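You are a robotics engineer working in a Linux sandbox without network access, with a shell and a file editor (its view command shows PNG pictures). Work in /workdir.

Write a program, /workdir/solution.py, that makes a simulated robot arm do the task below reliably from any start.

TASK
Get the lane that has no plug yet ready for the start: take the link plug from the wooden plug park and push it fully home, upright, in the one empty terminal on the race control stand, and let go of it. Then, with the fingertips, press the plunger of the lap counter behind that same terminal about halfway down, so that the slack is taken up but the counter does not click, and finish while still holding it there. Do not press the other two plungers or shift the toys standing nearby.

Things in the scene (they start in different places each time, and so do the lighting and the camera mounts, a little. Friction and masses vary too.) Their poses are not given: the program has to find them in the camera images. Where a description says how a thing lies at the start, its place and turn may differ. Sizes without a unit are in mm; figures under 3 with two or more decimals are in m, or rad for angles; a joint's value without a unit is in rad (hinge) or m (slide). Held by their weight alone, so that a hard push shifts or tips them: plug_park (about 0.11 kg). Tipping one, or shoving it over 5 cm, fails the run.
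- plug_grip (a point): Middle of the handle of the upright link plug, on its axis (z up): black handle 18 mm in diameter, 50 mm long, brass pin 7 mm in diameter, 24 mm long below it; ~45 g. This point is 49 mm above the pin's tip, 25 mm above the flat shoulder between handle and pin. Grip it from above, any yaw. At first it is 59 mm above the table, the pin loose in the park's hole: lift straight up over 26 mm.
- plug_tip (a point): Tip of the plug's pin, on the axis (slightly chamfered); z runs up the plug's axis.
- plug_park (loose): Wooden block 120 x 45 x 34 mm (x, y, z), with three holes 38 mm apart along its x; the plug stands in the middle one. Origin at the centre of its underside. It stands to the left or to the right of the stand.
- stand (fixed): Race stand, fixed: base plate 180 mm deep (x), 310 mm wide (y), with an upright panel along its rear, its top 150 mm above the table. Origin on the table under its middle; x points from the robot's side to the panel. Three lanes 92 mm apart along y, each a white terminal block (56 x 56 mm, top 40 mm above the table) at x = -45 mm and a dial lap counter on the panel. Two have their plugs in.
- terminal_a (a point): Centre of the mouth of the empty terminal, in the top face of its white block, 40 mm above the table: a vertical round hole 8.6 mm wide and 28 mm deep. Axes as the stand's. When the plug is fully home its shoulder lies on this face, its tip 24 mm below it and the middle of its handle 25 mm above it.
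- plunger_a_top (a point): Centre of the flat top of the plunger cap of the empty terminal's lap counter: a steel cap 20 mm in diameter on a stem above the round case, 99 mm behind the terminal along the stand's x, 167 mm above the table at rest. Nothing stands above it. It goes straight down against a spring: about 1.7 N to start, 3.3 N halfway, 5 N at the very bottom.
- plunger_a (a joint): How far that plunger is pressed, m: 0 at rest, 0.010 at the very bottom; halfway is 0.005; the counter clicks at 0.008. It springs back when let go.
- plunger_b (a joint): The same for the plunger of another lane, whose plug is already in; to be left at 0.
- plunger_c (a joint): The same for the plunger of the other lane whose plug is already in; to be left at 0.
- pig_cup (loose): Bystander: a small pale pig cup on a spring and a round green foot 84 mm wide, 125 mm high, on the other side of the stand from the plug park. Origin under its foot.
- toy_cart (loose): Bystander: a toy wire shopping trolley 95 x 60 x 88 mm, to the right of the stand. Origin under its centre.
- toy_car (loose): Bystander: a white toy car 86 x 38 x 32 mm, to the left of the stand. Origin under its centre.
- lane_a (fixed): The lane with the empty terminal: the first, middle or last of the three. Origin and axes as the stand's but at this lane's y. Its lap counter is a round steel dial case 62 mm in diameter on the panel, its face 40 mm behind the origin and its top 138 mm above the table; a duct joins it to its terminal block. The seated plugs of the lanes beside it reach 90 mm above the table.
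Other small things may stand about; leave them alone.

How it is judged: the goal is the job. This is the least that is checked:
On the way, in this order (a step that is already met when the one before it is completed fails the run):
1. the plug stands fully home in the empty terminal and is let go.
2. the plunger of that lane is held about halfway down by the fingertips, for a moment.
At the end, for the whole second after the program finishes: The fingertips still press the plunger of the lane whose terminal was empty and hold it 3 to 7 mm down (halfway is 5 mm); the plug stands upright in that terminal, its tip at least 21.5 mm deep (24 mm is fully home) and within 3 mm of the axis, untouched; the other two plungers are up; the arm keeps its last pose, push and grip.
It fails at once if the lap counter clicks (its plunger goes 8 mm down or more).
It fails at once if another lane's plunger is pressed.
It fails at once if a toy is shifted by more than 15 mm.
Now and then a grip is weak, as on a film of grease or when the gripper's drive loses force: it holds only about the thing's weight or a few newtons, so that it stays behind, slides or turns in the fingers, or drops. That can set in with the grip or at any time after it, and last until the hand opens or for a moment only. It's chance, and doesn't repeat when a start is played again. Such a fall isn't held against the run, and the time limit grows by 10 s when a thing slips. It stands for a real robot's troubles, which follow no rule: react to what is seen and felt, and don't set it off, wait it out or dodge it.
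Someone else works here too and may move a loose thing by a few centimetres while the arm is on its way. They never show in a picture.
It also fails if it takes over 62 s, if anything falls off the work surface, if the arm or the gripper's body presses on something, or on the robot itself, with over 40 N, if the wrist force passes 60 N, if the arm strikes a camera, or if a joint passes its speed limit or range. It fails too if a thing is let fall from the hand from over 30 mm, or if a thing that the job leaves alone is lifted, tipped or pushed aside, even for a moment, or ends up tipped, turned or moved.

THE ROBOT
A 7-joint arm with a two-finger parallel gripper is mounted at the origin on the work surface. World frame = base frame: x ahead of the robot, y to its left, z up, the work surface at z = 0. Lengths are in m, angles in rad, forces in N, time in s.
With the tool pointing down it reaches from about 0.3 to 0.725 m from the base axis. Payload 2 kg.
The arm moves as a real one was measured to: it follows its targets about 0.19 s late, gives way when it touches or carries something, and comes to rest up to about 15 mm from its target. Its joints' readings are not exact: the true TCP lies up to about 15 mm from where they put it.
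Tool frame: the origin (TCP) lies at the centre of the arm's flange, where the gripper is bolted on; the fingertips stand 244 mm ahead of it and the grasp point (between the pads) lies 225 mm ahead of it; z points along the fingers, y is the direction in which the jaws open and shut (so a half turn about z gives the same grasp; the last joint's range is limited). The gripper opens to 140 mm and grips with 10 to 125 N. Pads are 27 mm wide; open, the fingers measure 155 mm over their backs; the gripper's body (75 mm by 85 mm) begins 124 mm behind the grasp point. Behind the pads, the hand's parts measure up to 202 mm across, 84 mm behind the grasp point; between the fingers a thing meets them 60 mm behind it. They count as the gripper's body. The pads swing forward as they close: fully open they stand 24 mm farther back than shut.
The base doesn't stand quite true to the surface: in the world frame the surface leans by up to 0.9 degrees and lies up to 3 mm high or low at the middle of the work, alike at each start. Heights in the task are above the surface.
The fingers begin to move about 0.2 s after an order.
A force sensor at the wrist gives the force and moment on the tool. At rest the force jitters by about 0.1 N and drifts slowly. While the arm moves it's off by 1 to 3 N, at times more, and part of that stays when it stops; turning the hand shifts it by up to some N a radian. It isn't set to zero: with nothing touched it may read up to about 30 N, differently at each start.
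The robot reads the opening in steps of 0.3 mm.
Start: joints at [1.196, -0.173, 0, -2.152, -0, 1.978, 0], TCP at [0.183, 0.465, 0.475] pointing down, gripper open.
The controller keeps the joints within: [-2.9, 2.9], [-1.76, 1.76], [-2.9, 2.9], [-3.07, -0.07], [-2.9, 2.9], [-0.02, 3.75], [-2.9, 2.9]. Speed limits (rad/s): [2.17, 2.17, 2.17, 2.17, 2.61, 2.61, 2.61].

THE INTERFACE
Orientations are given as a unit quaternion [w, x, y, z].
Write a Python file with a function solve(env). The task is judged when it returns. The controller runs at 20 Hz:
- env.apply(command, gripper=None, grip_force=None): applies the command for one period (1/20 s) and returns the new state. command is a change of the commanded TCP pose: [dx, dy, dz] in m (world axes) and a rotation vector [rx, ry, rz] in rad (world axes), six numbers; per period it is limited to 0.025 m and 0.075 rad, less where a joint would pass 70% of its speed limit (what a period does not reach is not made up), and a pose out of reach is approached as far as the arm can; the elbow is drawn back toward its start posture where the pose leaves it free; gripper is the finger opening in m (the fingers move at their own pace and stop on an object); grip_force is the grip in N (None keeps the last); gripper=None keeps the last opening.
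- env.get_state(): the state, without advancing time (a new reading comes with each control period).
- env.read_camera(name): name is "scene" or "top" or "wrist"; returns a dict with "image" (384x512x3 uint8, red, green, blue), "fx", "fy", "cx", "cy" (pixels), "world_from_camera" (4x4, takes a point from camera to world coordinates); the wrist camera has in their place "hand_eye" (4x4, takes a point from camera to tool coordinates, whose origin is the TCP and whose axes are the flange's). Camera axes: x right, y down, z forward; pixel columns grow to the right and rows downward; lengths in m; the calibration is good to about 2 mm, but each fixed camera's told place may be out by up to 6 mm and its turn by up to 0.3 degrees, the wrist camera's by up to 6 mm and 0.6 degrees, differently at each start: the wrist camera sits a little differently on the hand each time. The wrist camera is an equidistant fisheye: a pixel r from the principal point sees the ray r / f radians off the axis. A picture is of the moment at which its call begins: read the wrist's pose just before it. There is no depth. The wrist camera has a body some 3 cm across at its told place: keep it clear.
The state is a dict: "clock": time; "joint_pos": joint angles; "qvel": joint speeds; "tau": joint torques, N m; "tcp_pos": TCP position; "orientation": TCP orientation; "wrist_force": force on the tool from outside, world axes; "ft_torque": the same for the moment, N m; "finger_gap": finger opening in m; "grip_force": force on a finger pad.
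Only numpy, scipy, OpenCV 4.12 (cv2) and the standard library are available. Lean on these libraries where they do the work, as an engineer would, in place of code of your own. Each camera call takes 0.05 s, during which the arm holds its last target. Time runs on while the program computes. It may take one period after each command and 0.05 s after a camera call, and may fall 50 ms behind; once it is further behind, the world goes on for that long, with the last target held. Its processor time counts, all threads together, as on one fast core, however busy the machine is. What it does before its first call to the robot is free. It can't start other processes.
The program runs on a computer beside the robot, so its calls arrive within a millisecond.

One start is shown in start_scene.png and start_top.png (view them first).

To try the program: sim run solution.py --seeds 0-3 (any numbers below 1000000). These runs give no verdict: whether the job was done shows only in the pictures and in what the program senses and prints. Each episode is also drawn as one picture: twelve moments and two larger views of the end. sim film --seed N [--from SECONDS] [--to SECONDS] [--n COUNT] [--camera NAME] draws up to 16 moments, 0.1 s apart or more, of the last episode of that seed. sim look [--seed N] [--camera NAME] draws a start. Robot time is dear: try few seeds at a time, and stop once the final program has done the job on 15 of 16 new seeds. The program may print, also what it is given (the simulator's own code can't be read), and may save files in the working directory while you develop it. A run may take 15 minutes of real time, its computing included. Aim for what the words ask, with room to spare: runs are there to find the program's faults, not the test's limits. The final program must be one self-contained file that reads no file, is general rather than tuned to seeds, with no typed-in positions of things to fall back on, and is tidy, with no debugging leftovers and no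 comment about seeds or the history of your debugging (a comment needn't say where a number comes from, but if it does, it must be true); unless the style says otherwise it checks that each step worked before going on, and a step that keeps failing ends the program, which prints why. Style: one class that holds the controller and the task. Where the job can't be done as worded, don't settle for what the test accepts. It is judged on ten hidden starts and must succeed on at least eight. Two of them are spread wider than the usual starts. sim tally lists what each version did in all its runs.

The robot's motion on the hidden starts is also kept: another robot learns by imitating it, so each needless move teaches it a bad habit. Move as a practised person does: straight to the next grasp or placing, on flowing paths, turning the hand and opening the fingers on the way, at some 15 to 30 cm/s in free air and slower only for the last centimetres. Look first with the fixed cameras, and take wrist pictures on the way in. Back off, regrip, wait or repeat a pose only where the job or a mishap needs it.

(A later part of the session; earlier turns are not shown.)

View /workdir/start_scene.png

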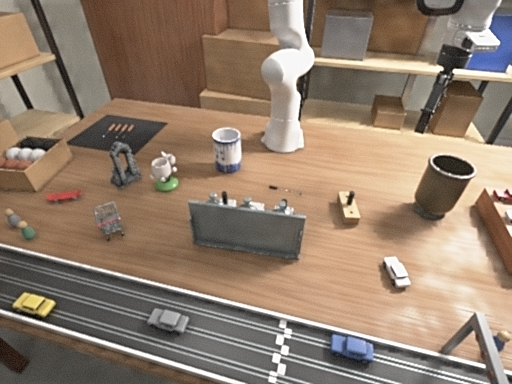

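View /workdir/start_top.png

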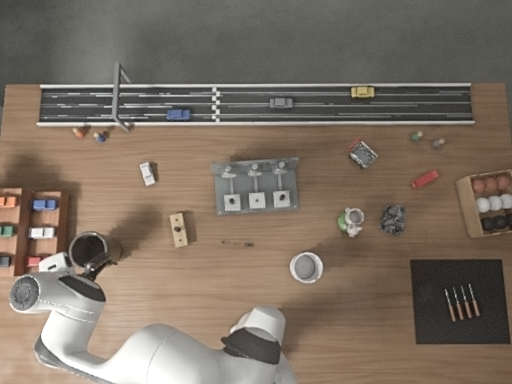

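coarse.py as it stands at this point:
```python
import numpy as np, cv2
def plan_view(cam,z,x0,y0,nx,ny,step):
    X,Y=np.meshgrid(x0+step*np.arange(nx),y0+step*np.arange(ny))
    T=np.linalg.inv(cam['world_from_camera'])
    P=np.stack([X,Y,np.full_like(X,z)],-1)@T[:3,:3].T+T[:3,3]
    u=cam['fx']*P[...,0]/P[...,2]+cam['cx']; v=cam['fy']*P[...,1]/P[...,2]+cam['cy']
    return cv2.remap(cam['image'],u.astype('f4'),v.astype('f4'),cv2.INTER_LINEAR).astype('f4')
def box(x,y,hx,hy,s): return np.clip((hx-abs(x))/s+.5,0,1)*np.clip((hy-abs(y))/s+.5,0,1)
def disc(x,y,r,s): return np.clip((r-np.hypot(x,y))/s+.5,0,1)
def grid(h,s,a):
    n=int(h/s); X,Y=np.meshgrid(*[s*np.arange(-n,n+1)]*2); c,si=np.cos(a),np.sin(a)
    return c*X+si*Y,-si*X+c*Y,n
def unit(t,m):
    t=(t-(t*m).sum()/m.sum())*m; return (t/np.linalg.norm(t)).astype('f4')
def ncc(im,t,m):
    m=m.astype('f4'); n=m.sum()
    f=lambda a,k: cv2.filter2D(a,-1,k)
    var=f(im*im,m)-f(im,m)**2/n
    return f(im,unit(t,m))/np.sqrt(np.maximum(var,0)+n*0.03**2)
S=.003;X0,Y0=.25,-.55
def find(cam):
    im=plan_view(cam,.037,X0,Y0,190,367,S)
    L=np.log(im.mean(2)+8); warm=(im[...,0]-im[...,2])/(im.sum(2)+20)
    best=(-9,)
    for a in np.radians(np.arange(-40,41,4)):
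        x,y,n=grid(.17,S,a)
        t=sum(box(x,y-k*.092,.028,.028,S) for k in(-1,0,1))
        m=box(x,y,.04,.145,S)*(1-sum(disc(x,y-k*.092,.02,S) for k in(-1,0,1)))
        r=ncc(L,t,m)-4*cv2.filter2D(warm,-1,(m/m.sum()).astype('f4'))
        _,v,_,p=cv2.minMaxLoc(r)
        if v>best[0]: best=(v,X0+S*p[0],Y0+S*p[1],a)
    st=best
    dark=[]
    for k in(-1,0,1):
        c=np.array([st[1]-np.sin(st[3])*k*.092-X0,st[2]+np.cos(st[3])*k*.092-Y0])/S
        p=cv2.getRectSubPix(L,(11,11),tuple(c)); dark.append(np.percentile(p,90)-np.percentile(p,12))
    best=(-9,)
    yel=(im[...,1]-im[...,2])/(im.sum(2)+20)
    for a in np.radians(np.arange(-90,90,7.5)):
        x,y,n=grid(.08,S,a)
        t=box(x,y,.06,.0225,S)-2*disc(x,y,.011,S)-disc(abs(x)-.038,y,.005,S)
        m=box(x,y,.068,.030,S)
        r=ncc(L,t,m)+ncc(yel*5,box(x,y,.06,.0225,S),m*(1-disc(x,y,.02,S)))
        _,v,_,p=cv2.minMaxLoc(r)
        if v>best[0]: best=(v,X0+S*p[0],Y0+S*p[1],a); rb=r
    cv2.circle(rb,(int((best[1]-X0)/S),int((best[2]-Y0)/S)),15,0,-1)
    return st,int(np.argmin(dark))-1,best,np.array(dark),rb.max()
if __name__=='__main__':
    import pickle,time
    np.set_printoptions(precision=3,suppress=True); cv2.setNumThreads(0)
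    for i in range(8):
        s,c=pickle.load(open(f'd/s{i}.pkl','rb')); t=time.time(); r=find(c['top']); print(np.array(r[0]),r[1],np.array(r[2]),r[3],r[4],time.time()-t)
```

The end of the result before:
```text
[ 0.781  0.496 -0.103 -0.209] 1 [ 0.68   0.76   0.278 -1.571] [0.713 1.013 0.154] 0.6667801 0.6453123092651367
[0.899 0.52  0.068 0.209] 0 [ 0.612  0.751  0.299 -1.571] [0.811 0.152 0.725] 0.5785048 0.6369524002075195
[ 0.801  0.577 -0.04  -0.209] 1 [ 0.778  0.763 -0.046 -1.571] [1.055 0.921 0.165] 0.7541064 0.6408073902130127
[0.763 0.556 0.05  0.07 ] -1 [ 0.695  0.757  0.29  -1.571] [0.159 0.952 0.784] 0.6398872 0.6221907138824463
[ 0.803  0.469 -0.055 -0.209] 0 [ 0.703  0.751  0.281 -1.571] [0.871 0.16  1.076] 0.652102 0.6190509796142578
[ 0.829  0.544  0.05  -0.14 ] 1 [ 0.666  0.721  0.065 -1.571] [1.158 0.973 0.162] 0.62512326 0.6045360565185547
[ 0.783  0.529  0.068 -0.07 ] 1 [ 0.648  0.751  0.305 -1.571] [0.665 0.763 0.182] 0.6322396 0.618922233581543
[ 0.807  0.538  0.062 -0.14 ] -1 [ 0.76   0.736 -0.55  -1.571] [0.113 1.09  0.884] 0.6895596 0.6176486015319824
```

```bash
cd /workdir; cat > t.py <<'E'
from coarse import *
import pickle
ims=[]
for i in range(8):
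    s,c=pickle.load(open(f'd/s{i}.pkl','rb'))
    im=plan_view(c['top'],.037,X0,Y0,190,367,S)
    L=np.log(im.mean(2)+8); warm=(im[...,0]-im[...,2])/(im.sum(2)+20); yel=(im[...,1]-im[...,2])/(im.sum(2)+20)
    hue=(im[...,1]-im[...,2])/(abs(im[...,0]-im[...,2])+10)
    ims.append(np.vstack([np.clip(x,0,1)*255 for x in (L-4.6,warm*4,yel*8,hue)]))
cv2.imwrite('pics/t.png',np.hstack(ims))
E
python3 t.py
```

View /workdir/pics/t.png

```text
[ WARN:0@0.054] global loadsave.cpp:1063 imwrite_ Unsupported depth image for selected encoder is fallbacked to CV_8U.
```

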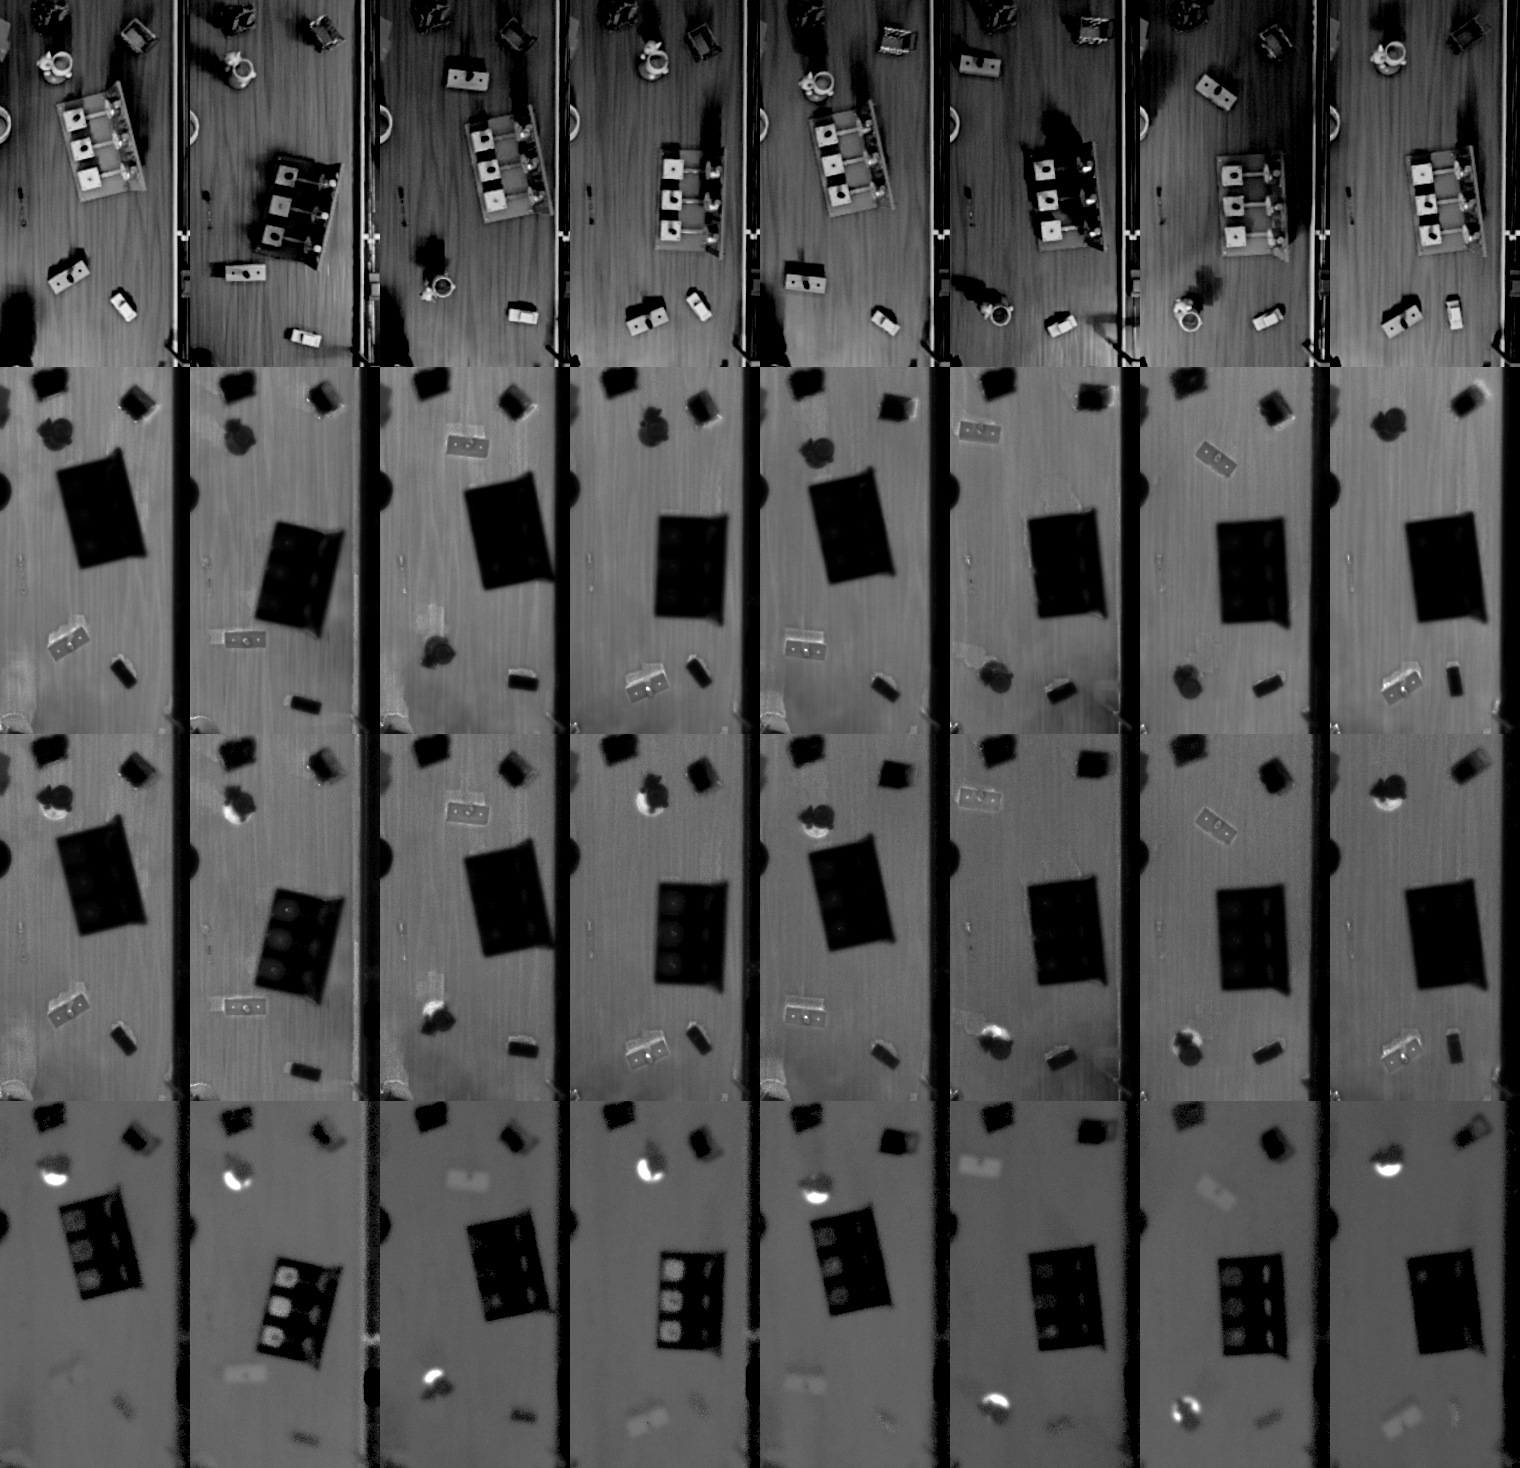

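```bash
cd /workdir; python3 - <<'E'
s=open('coarse.py').read()
s=s.replace("r=ncc(L,t,m)+ncc(yel*5,box(x,y,.06,.0225,S),m*(1-disc(x,y,.02,S)))","r=ncc(L,t,m)-cv2.filter2D((warm<.06).astype('f4'),-1,(m/m.sum()).astype('f4'))")
open('coarse.py','w').write(s)
E
python3 coarse.py
cat coarse.py | sed '/^if __name__/,$d' > ex1.py; cat >> ex1.py <<'E'
from scipy.spatial.transform import Rotation as Rot
import pickle
def down(yaw): return Rot.from_euler('z',yaw)*Rot.from_euler('x',np.pi)
def solve(env):
    log=[];pics=[]
    s=env.get_state(); top=env.read_camera('top'); st,lane,pk,_,_=find(top)
    rot=lambda s:Rot.from_quat(np.roll(s['orientation'],-1))
    cp=s['tcp_pos'].copy(); cr=rot(s)
    def snap(tag):
        s=env.get_state(); pics.append((tag,s,env.read_camera('wrist')))
    def step(p,r,g=None):
        nonlocal cp,cr
        s=env.apply(np.r_[p-cp,(r*cr.inv()).as_rotvec()],gripper=g); cp,cr=p,r
        log.append((cp,cr.as_quat(),s))
    def move(p,r,T,g=None,hold=20):
        p0,r0=cp,cr; w=(r*r0.inv()).as_rotvec(); n=int(T*20)
        for i in range(1,n+1):
            u=i/n;u=u**3*(10-15*u+6*u*u); step(p0+(np.array(p)-p0)*u,Rot.from_rotvec(w*u)*r0,g)
        for i in range(hold): step(cp,cr)
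    snap('start')
    R=down(st[3]); ex=np.array([np.cos(st[3]),np.sin(st[3]),0]); ey=np.array([-ex[1],ex[0],0]); ez=np.array([0,0,1.])
    P=np.array([pk[1],pk[2],0]); H=np.array([st[1],st[2],0])+lane*.092*ey
    move(P+ez*.44,R,2.5,.06);snap('park far')
    move(P+ez*.36,R,1);snap('park near')
    move(P+ez*.44,R,1,hold=0)
    move(H+ez*.44,R,2,.018);snap('term far')
    move(H+ez*.34,R,1);snap('term near')
    for d in (ex,-ex,ey,-ey,-ez,ez): move(cp+d*.004,R,1.,hold=10)
    move(H+ez*.30,R,1);snap('term low')
    move(H+ez*.45,R,1.2,0.0,hold=0)
    move(H+ez*.45+.099*ex,R,1.2);snap('pl far')
    move(H+ez*.43+.099*ex,R,1.);snap('pl near')
    move(cp-ez*.05,R,5.);snap('x') if 0 else None
    pickle.dump((log,pics,st,lane,pk),open('d/ex1_%d.pkl'%int(top['world_from_camera'][0,3]*1e4),'wb'))
E
sed -i '/move(cp-ez\*.05/d' ex1.py; sim run ex1.py --seeds 0-1; ls d
```

```text
[ 0.781  0.496 -0.103 -0.209] 1 [ 0.774  0.457  0.281 -0.524] [0.713 1.013 0.154] 0.4336792 0.5174949169158936
[0.899 0.52  0.068 0.209] 0 [0.798 0.418 0.269 0.   ] [0.811 0.152 0.725] 0.42097372 0.5222575664520264
[ 0.801  0.577 -0.04  -0.209] 1 [ 0.621  0.514 -0.316  0.131] [1.055 0.921 0.165] 0.4242928 0.5223739147186279
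[0.763 0.556 0.05  0.07 ] -1 [ 0.726  0.484  0.413 -0.393] [0.159 0.952 0.784] 0.4290243 0.5139834880828857
[ 0.803  0.469 -0.055 -0.209] 0 [0.765 0.385 0.302 0.131] [0.871 0.16  1.076] 0.41403788 0.5105936527252197
[ 0.829  0.544  0.05  -0.14 ] 1 [ 0.642  0.34  -0.358  0.131] [1.158 0.973 0.162] 0.4257885 0.5203843116760254
[ 0.783  0.529  0.068 -0.07 ] 1 [ 0.706  0.478 -0.274  0.654] [0.665 0.763 0.182] 0.38596407 0.5142521858215332
[ 0.807  0.538  0.062 -0.14 ] -1 [ 0.715  0.466  0.416 -0.524] [0.113 1.09  0.884] 0.41940314 0.5166029930114746
seed 0: ran (30.21 s, 0.56 s of it while the program computed)
  peaks (forces smoothed over 0.04 s; joint_speed as a share of its limit): {'wrist_N': 1.25, 'joint_speed': 0.25}
seed 1: ran (30.22 s, 0.57 s of it while the program computed)
  peaks (forces smoothed over 0.04 s; joint_speed as a share of its limit): {'wrist_N': 1.26, 'joint_speed': 0.26}
seed 0 drawn, picture: /workdir/pics/film_10_0.png
seed 1 drawn, picture: /workdir/pics/film_10_1.png
2 run
ex1_2357.pkl
ex1_2534.pkl
s0.pkl
s1.pkl
s2.pkl
s3.pkl
s4.pkl
s5.pkl
s6.pkl
s7.pkl
```

```bash
cd /workdir; cat > t.py <<'E'
import pickle,cv2,numpy as np
np.set_printoptions(precision=2,suppress=True,linewidth=200)
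def mos(ims,n):
    ims=ims+[ims[0]*0]*(-len(ims)%n); return np.vstack([np.hstack(ims[i:i+n]) for i in range(0,len(ims),n)])
A=[]
for k,f in enumerate(('2534','2357')):
    log,pics,*_=pickle.load(open(f'd/ex1_{f}.pkl','rb'))
    cv2.imwrite(f'pics/w{k}.png',mos([cv2.resize(p[2]['image'][60:360,90:420,::-1],None,fx=2,fy=2,interpolation=cv2.INTER_CUBIC) for p in pics[1:]],3))
import matplotlib; matplotlib.use('Agg'); import matplotlib.pyplot as plt
from scipy.spatial.transform import Rotation as Rot
fig,ax=plt.subplots(5,1,figsize=(18,14))
t=np.array([l[2]['clock'] for l in log]);c=np.array([l[0] for l in log]);p=np.array([l[2]['tcp_pos'] for l in log])
ax[0].plot(t,p);ax[1].plot(t[4:],(p[4:]-c[:-4])*1e3)
ax[2].plot(t[4:],np.degrees((Rot.from_quat([np.roll(l[2]['orientation'],-1) for l in log[4:]])*Rot.from_quat([l[1] for l in log[:-4]]).inv()).as_rotvec()))
F=np.array([l[2]['wrist_force'] for l in log]);ax[3].plot(t,F-F[0]); m=(t>12)&(t<23.5);ax[4].plot(t[m],(c-c[m][0])[m]*1e3,':');ax[4].set_prop_cycle(None);ax[4].plot(t[m],(p-p[m][0])[m]*1e3);ax[4].set_ylim(-8,8)
for a in ax:a.grid()
plt.tight_layout();plt.savefig('pics/t.png',dpi=85)
E
python3 t.py
```

View /workdir/pics/w0.png

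View /workdir/pics/w1.png

```text
Traceback (most recent call last):
  File "/workdir/t.py", line 9, in <module>
    import matplotlib; matplotlib.use('Agg'); import matplotlib.pyplot as plt
    ^^^^^^^^^^^^^^^^^
ModuleNotFoundError: No module named 'matplotlib'
```

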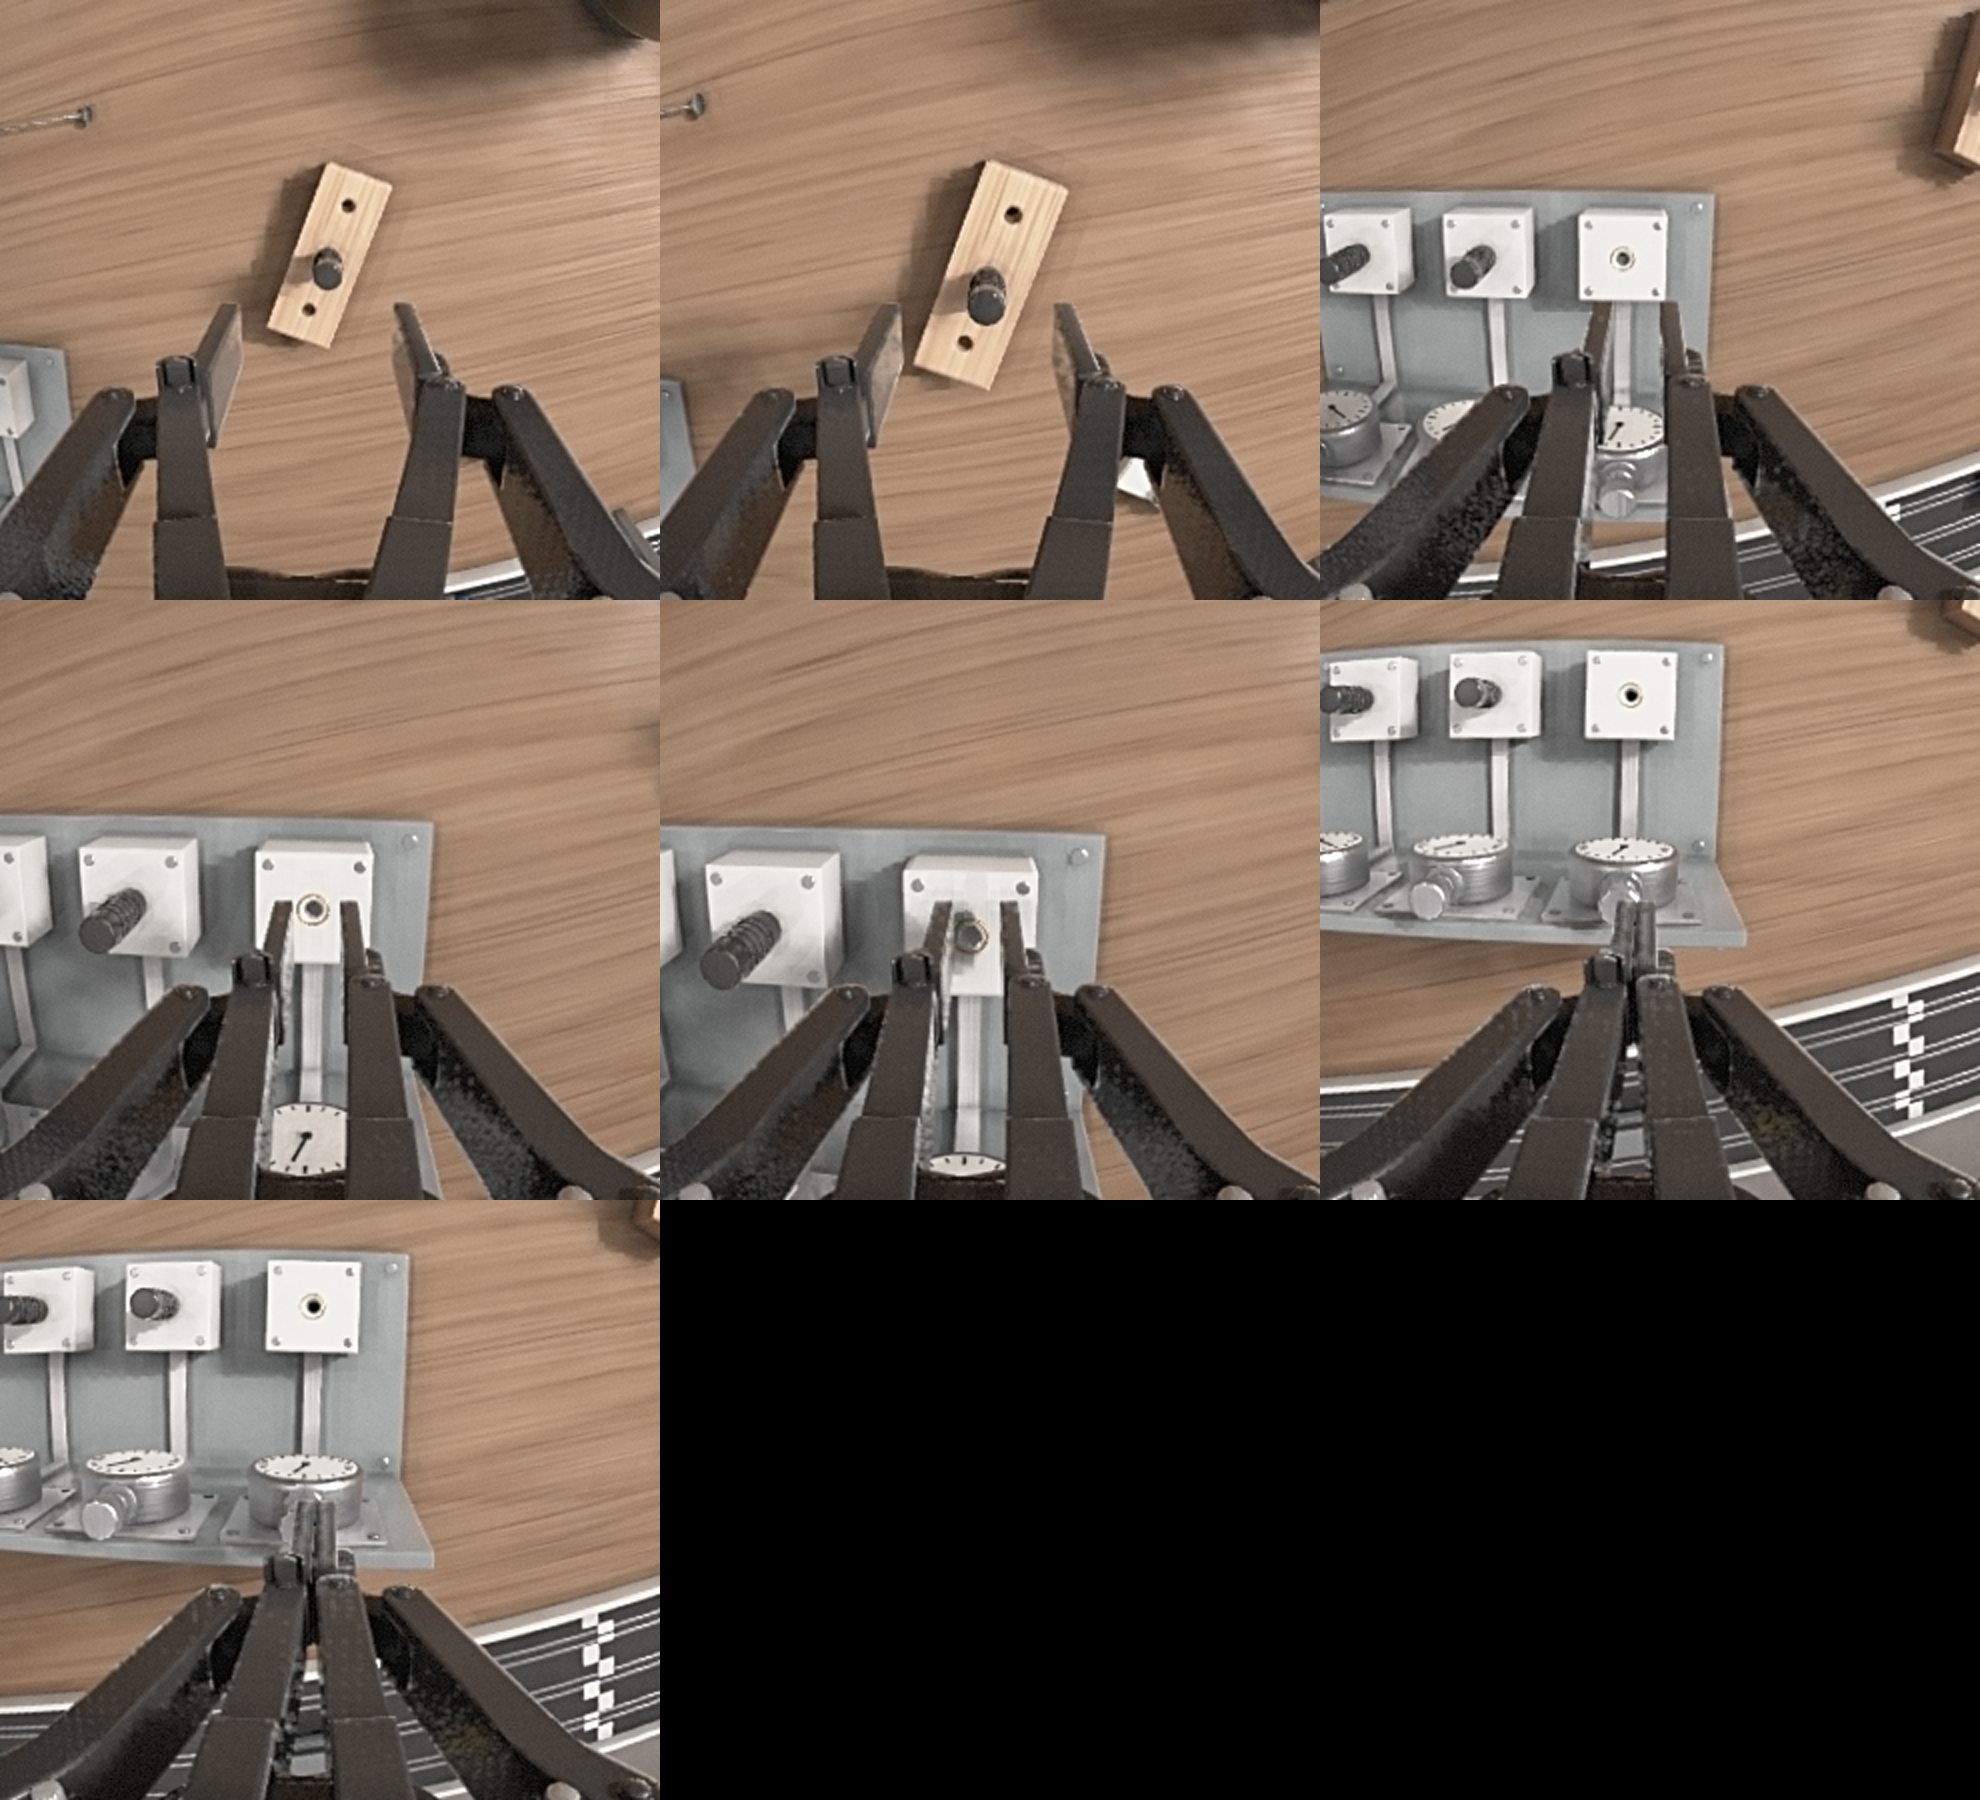

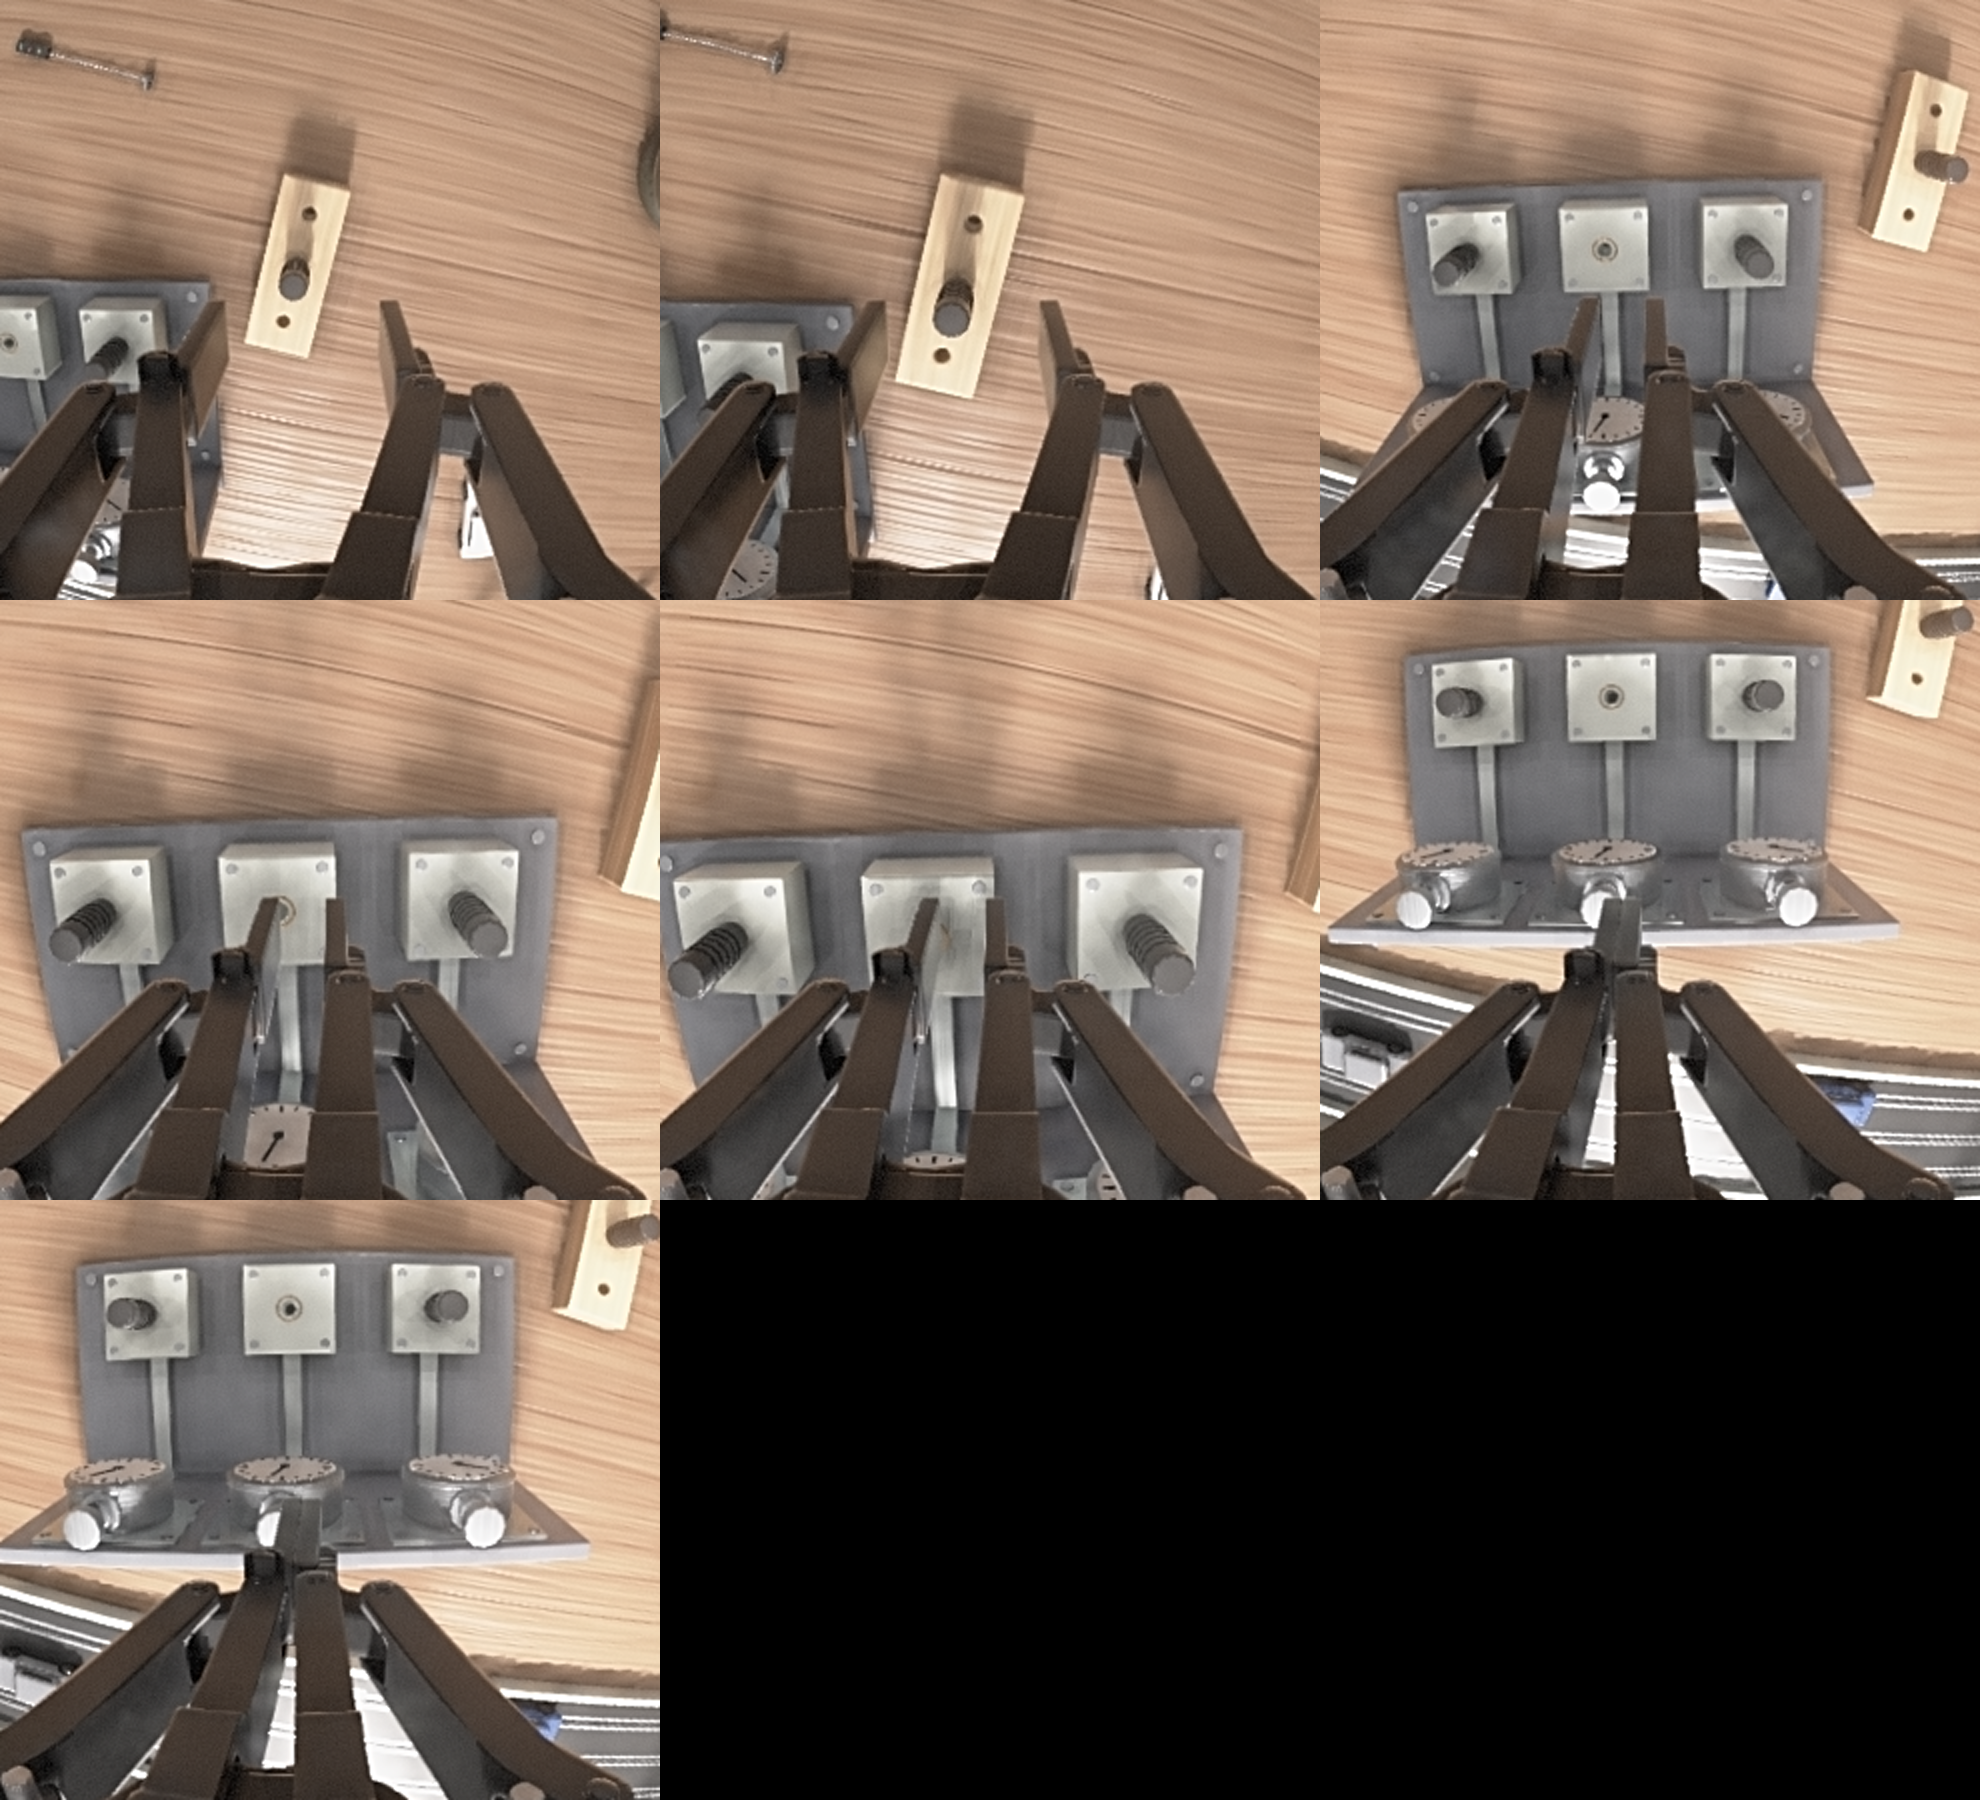

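```bash
cd /workdir; cat > u.py <<'E'
import pickle,cv2,numpy as np
from scipy.spatial.transform import Rotation as Rot
np.set_printoptions(precision=2,suppress=True,linewidth=200)
def mos(ims,n):
    ims=list(ims)+[ims[0]*0]*(-len(ims)%n); return np.vstack([np.hstack(ims[i:i+n]) for i in range(0,len(ims),n)])
def plot(t,Y,name='',lim=None,W=1600,H=260):
    im=np.full((H,W,3),255,'u1');Y=np.array(Y).reshape(len(t),-1); lo,hi=lim or (np.nanmin(Y),np.nanmax(Y)+1e-9)
    fx=lambda x:(50+(x-t[0])/(t[-1]-t[0])*(W-60)); fy=lambda y:H-15-(y-lo)/(hi-lo)*(H-25)
    st=10**np.floor(np.log10((hi-lo)/3)); st*=5 if (hi-lo)/st>20 else 2 if (hi-lo)/st>10 else 1
    for y in np.arange(np.ceil(lo/st)*st,hi,st): cv2.line(im,(50,int(fy(y))),(W,int(fy(y))),(220,)*3);cv2.putText(im,'%.3g'%round(y,6),(0,int(fy(y))+4),0,.4,(0,0,0))
    for x in range(int(t[0])+1,int(t[-1])+1): cv2.line(im,(int(fx(x)),0),(int(fx(x)),H-15),(220,)*3);cv2.putText(im,str(x),(int(fx(x))-5,H-3),0,.4,(0,0,0))
    for k in range(Y.shape[1]): cv2.polylines(im,[np.int32(np.c_[fx(t),np.clip(fy(np.nan_to_num(Y[:,k])),-9,H+9)])],False,[(0,0,255),(0,160,0),(255,0,0),(150,150,255),(120,220,120),(255,180,150)][k],1,cv2.LINE_AA)
    cv2.putText(im,name,(60,15),0,.5,(0,0,0)); return im
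E
cat > t.py <<'E'
from u import *
log,pics,*_=pickle.load(open(f'd/ex1_2357.pkl','rb'))
t=np.array([l[2]['clock'] for l in log]);c=np.array([l[0] for l in log]);p=np.array([l[2]['tcp_pos'] for l in log])
F=np.array([l[2]['wrist_force'] for l in log]);m=(t>13)&(t<23.)
cv2.imwrite('pics/t.png',np.vstack([plot(t,p,'p'),plot(t[3:],(p[3:]-c[:-3])*1e3,'err'),plot(t[3:],np.degrees((Rot.from_quat([np.roll(l[2]['orientation'],-1) for l in log[3:]])*Rot.from_quat([l[1] for l in log[:-3]]).inv()).as_rotvec()),'rot',(-2,2)),plot(t,F-F[0],'F'),plot(t[m],np.c_[(p-p[m][0])[m],(c-c[m][0])[m]]*1e3,'small',(-7,7)),plot(t,[l[2]['finger_gap'] for l in log])]))
E
python3 t.py
```

View /workdir/pics/t.png

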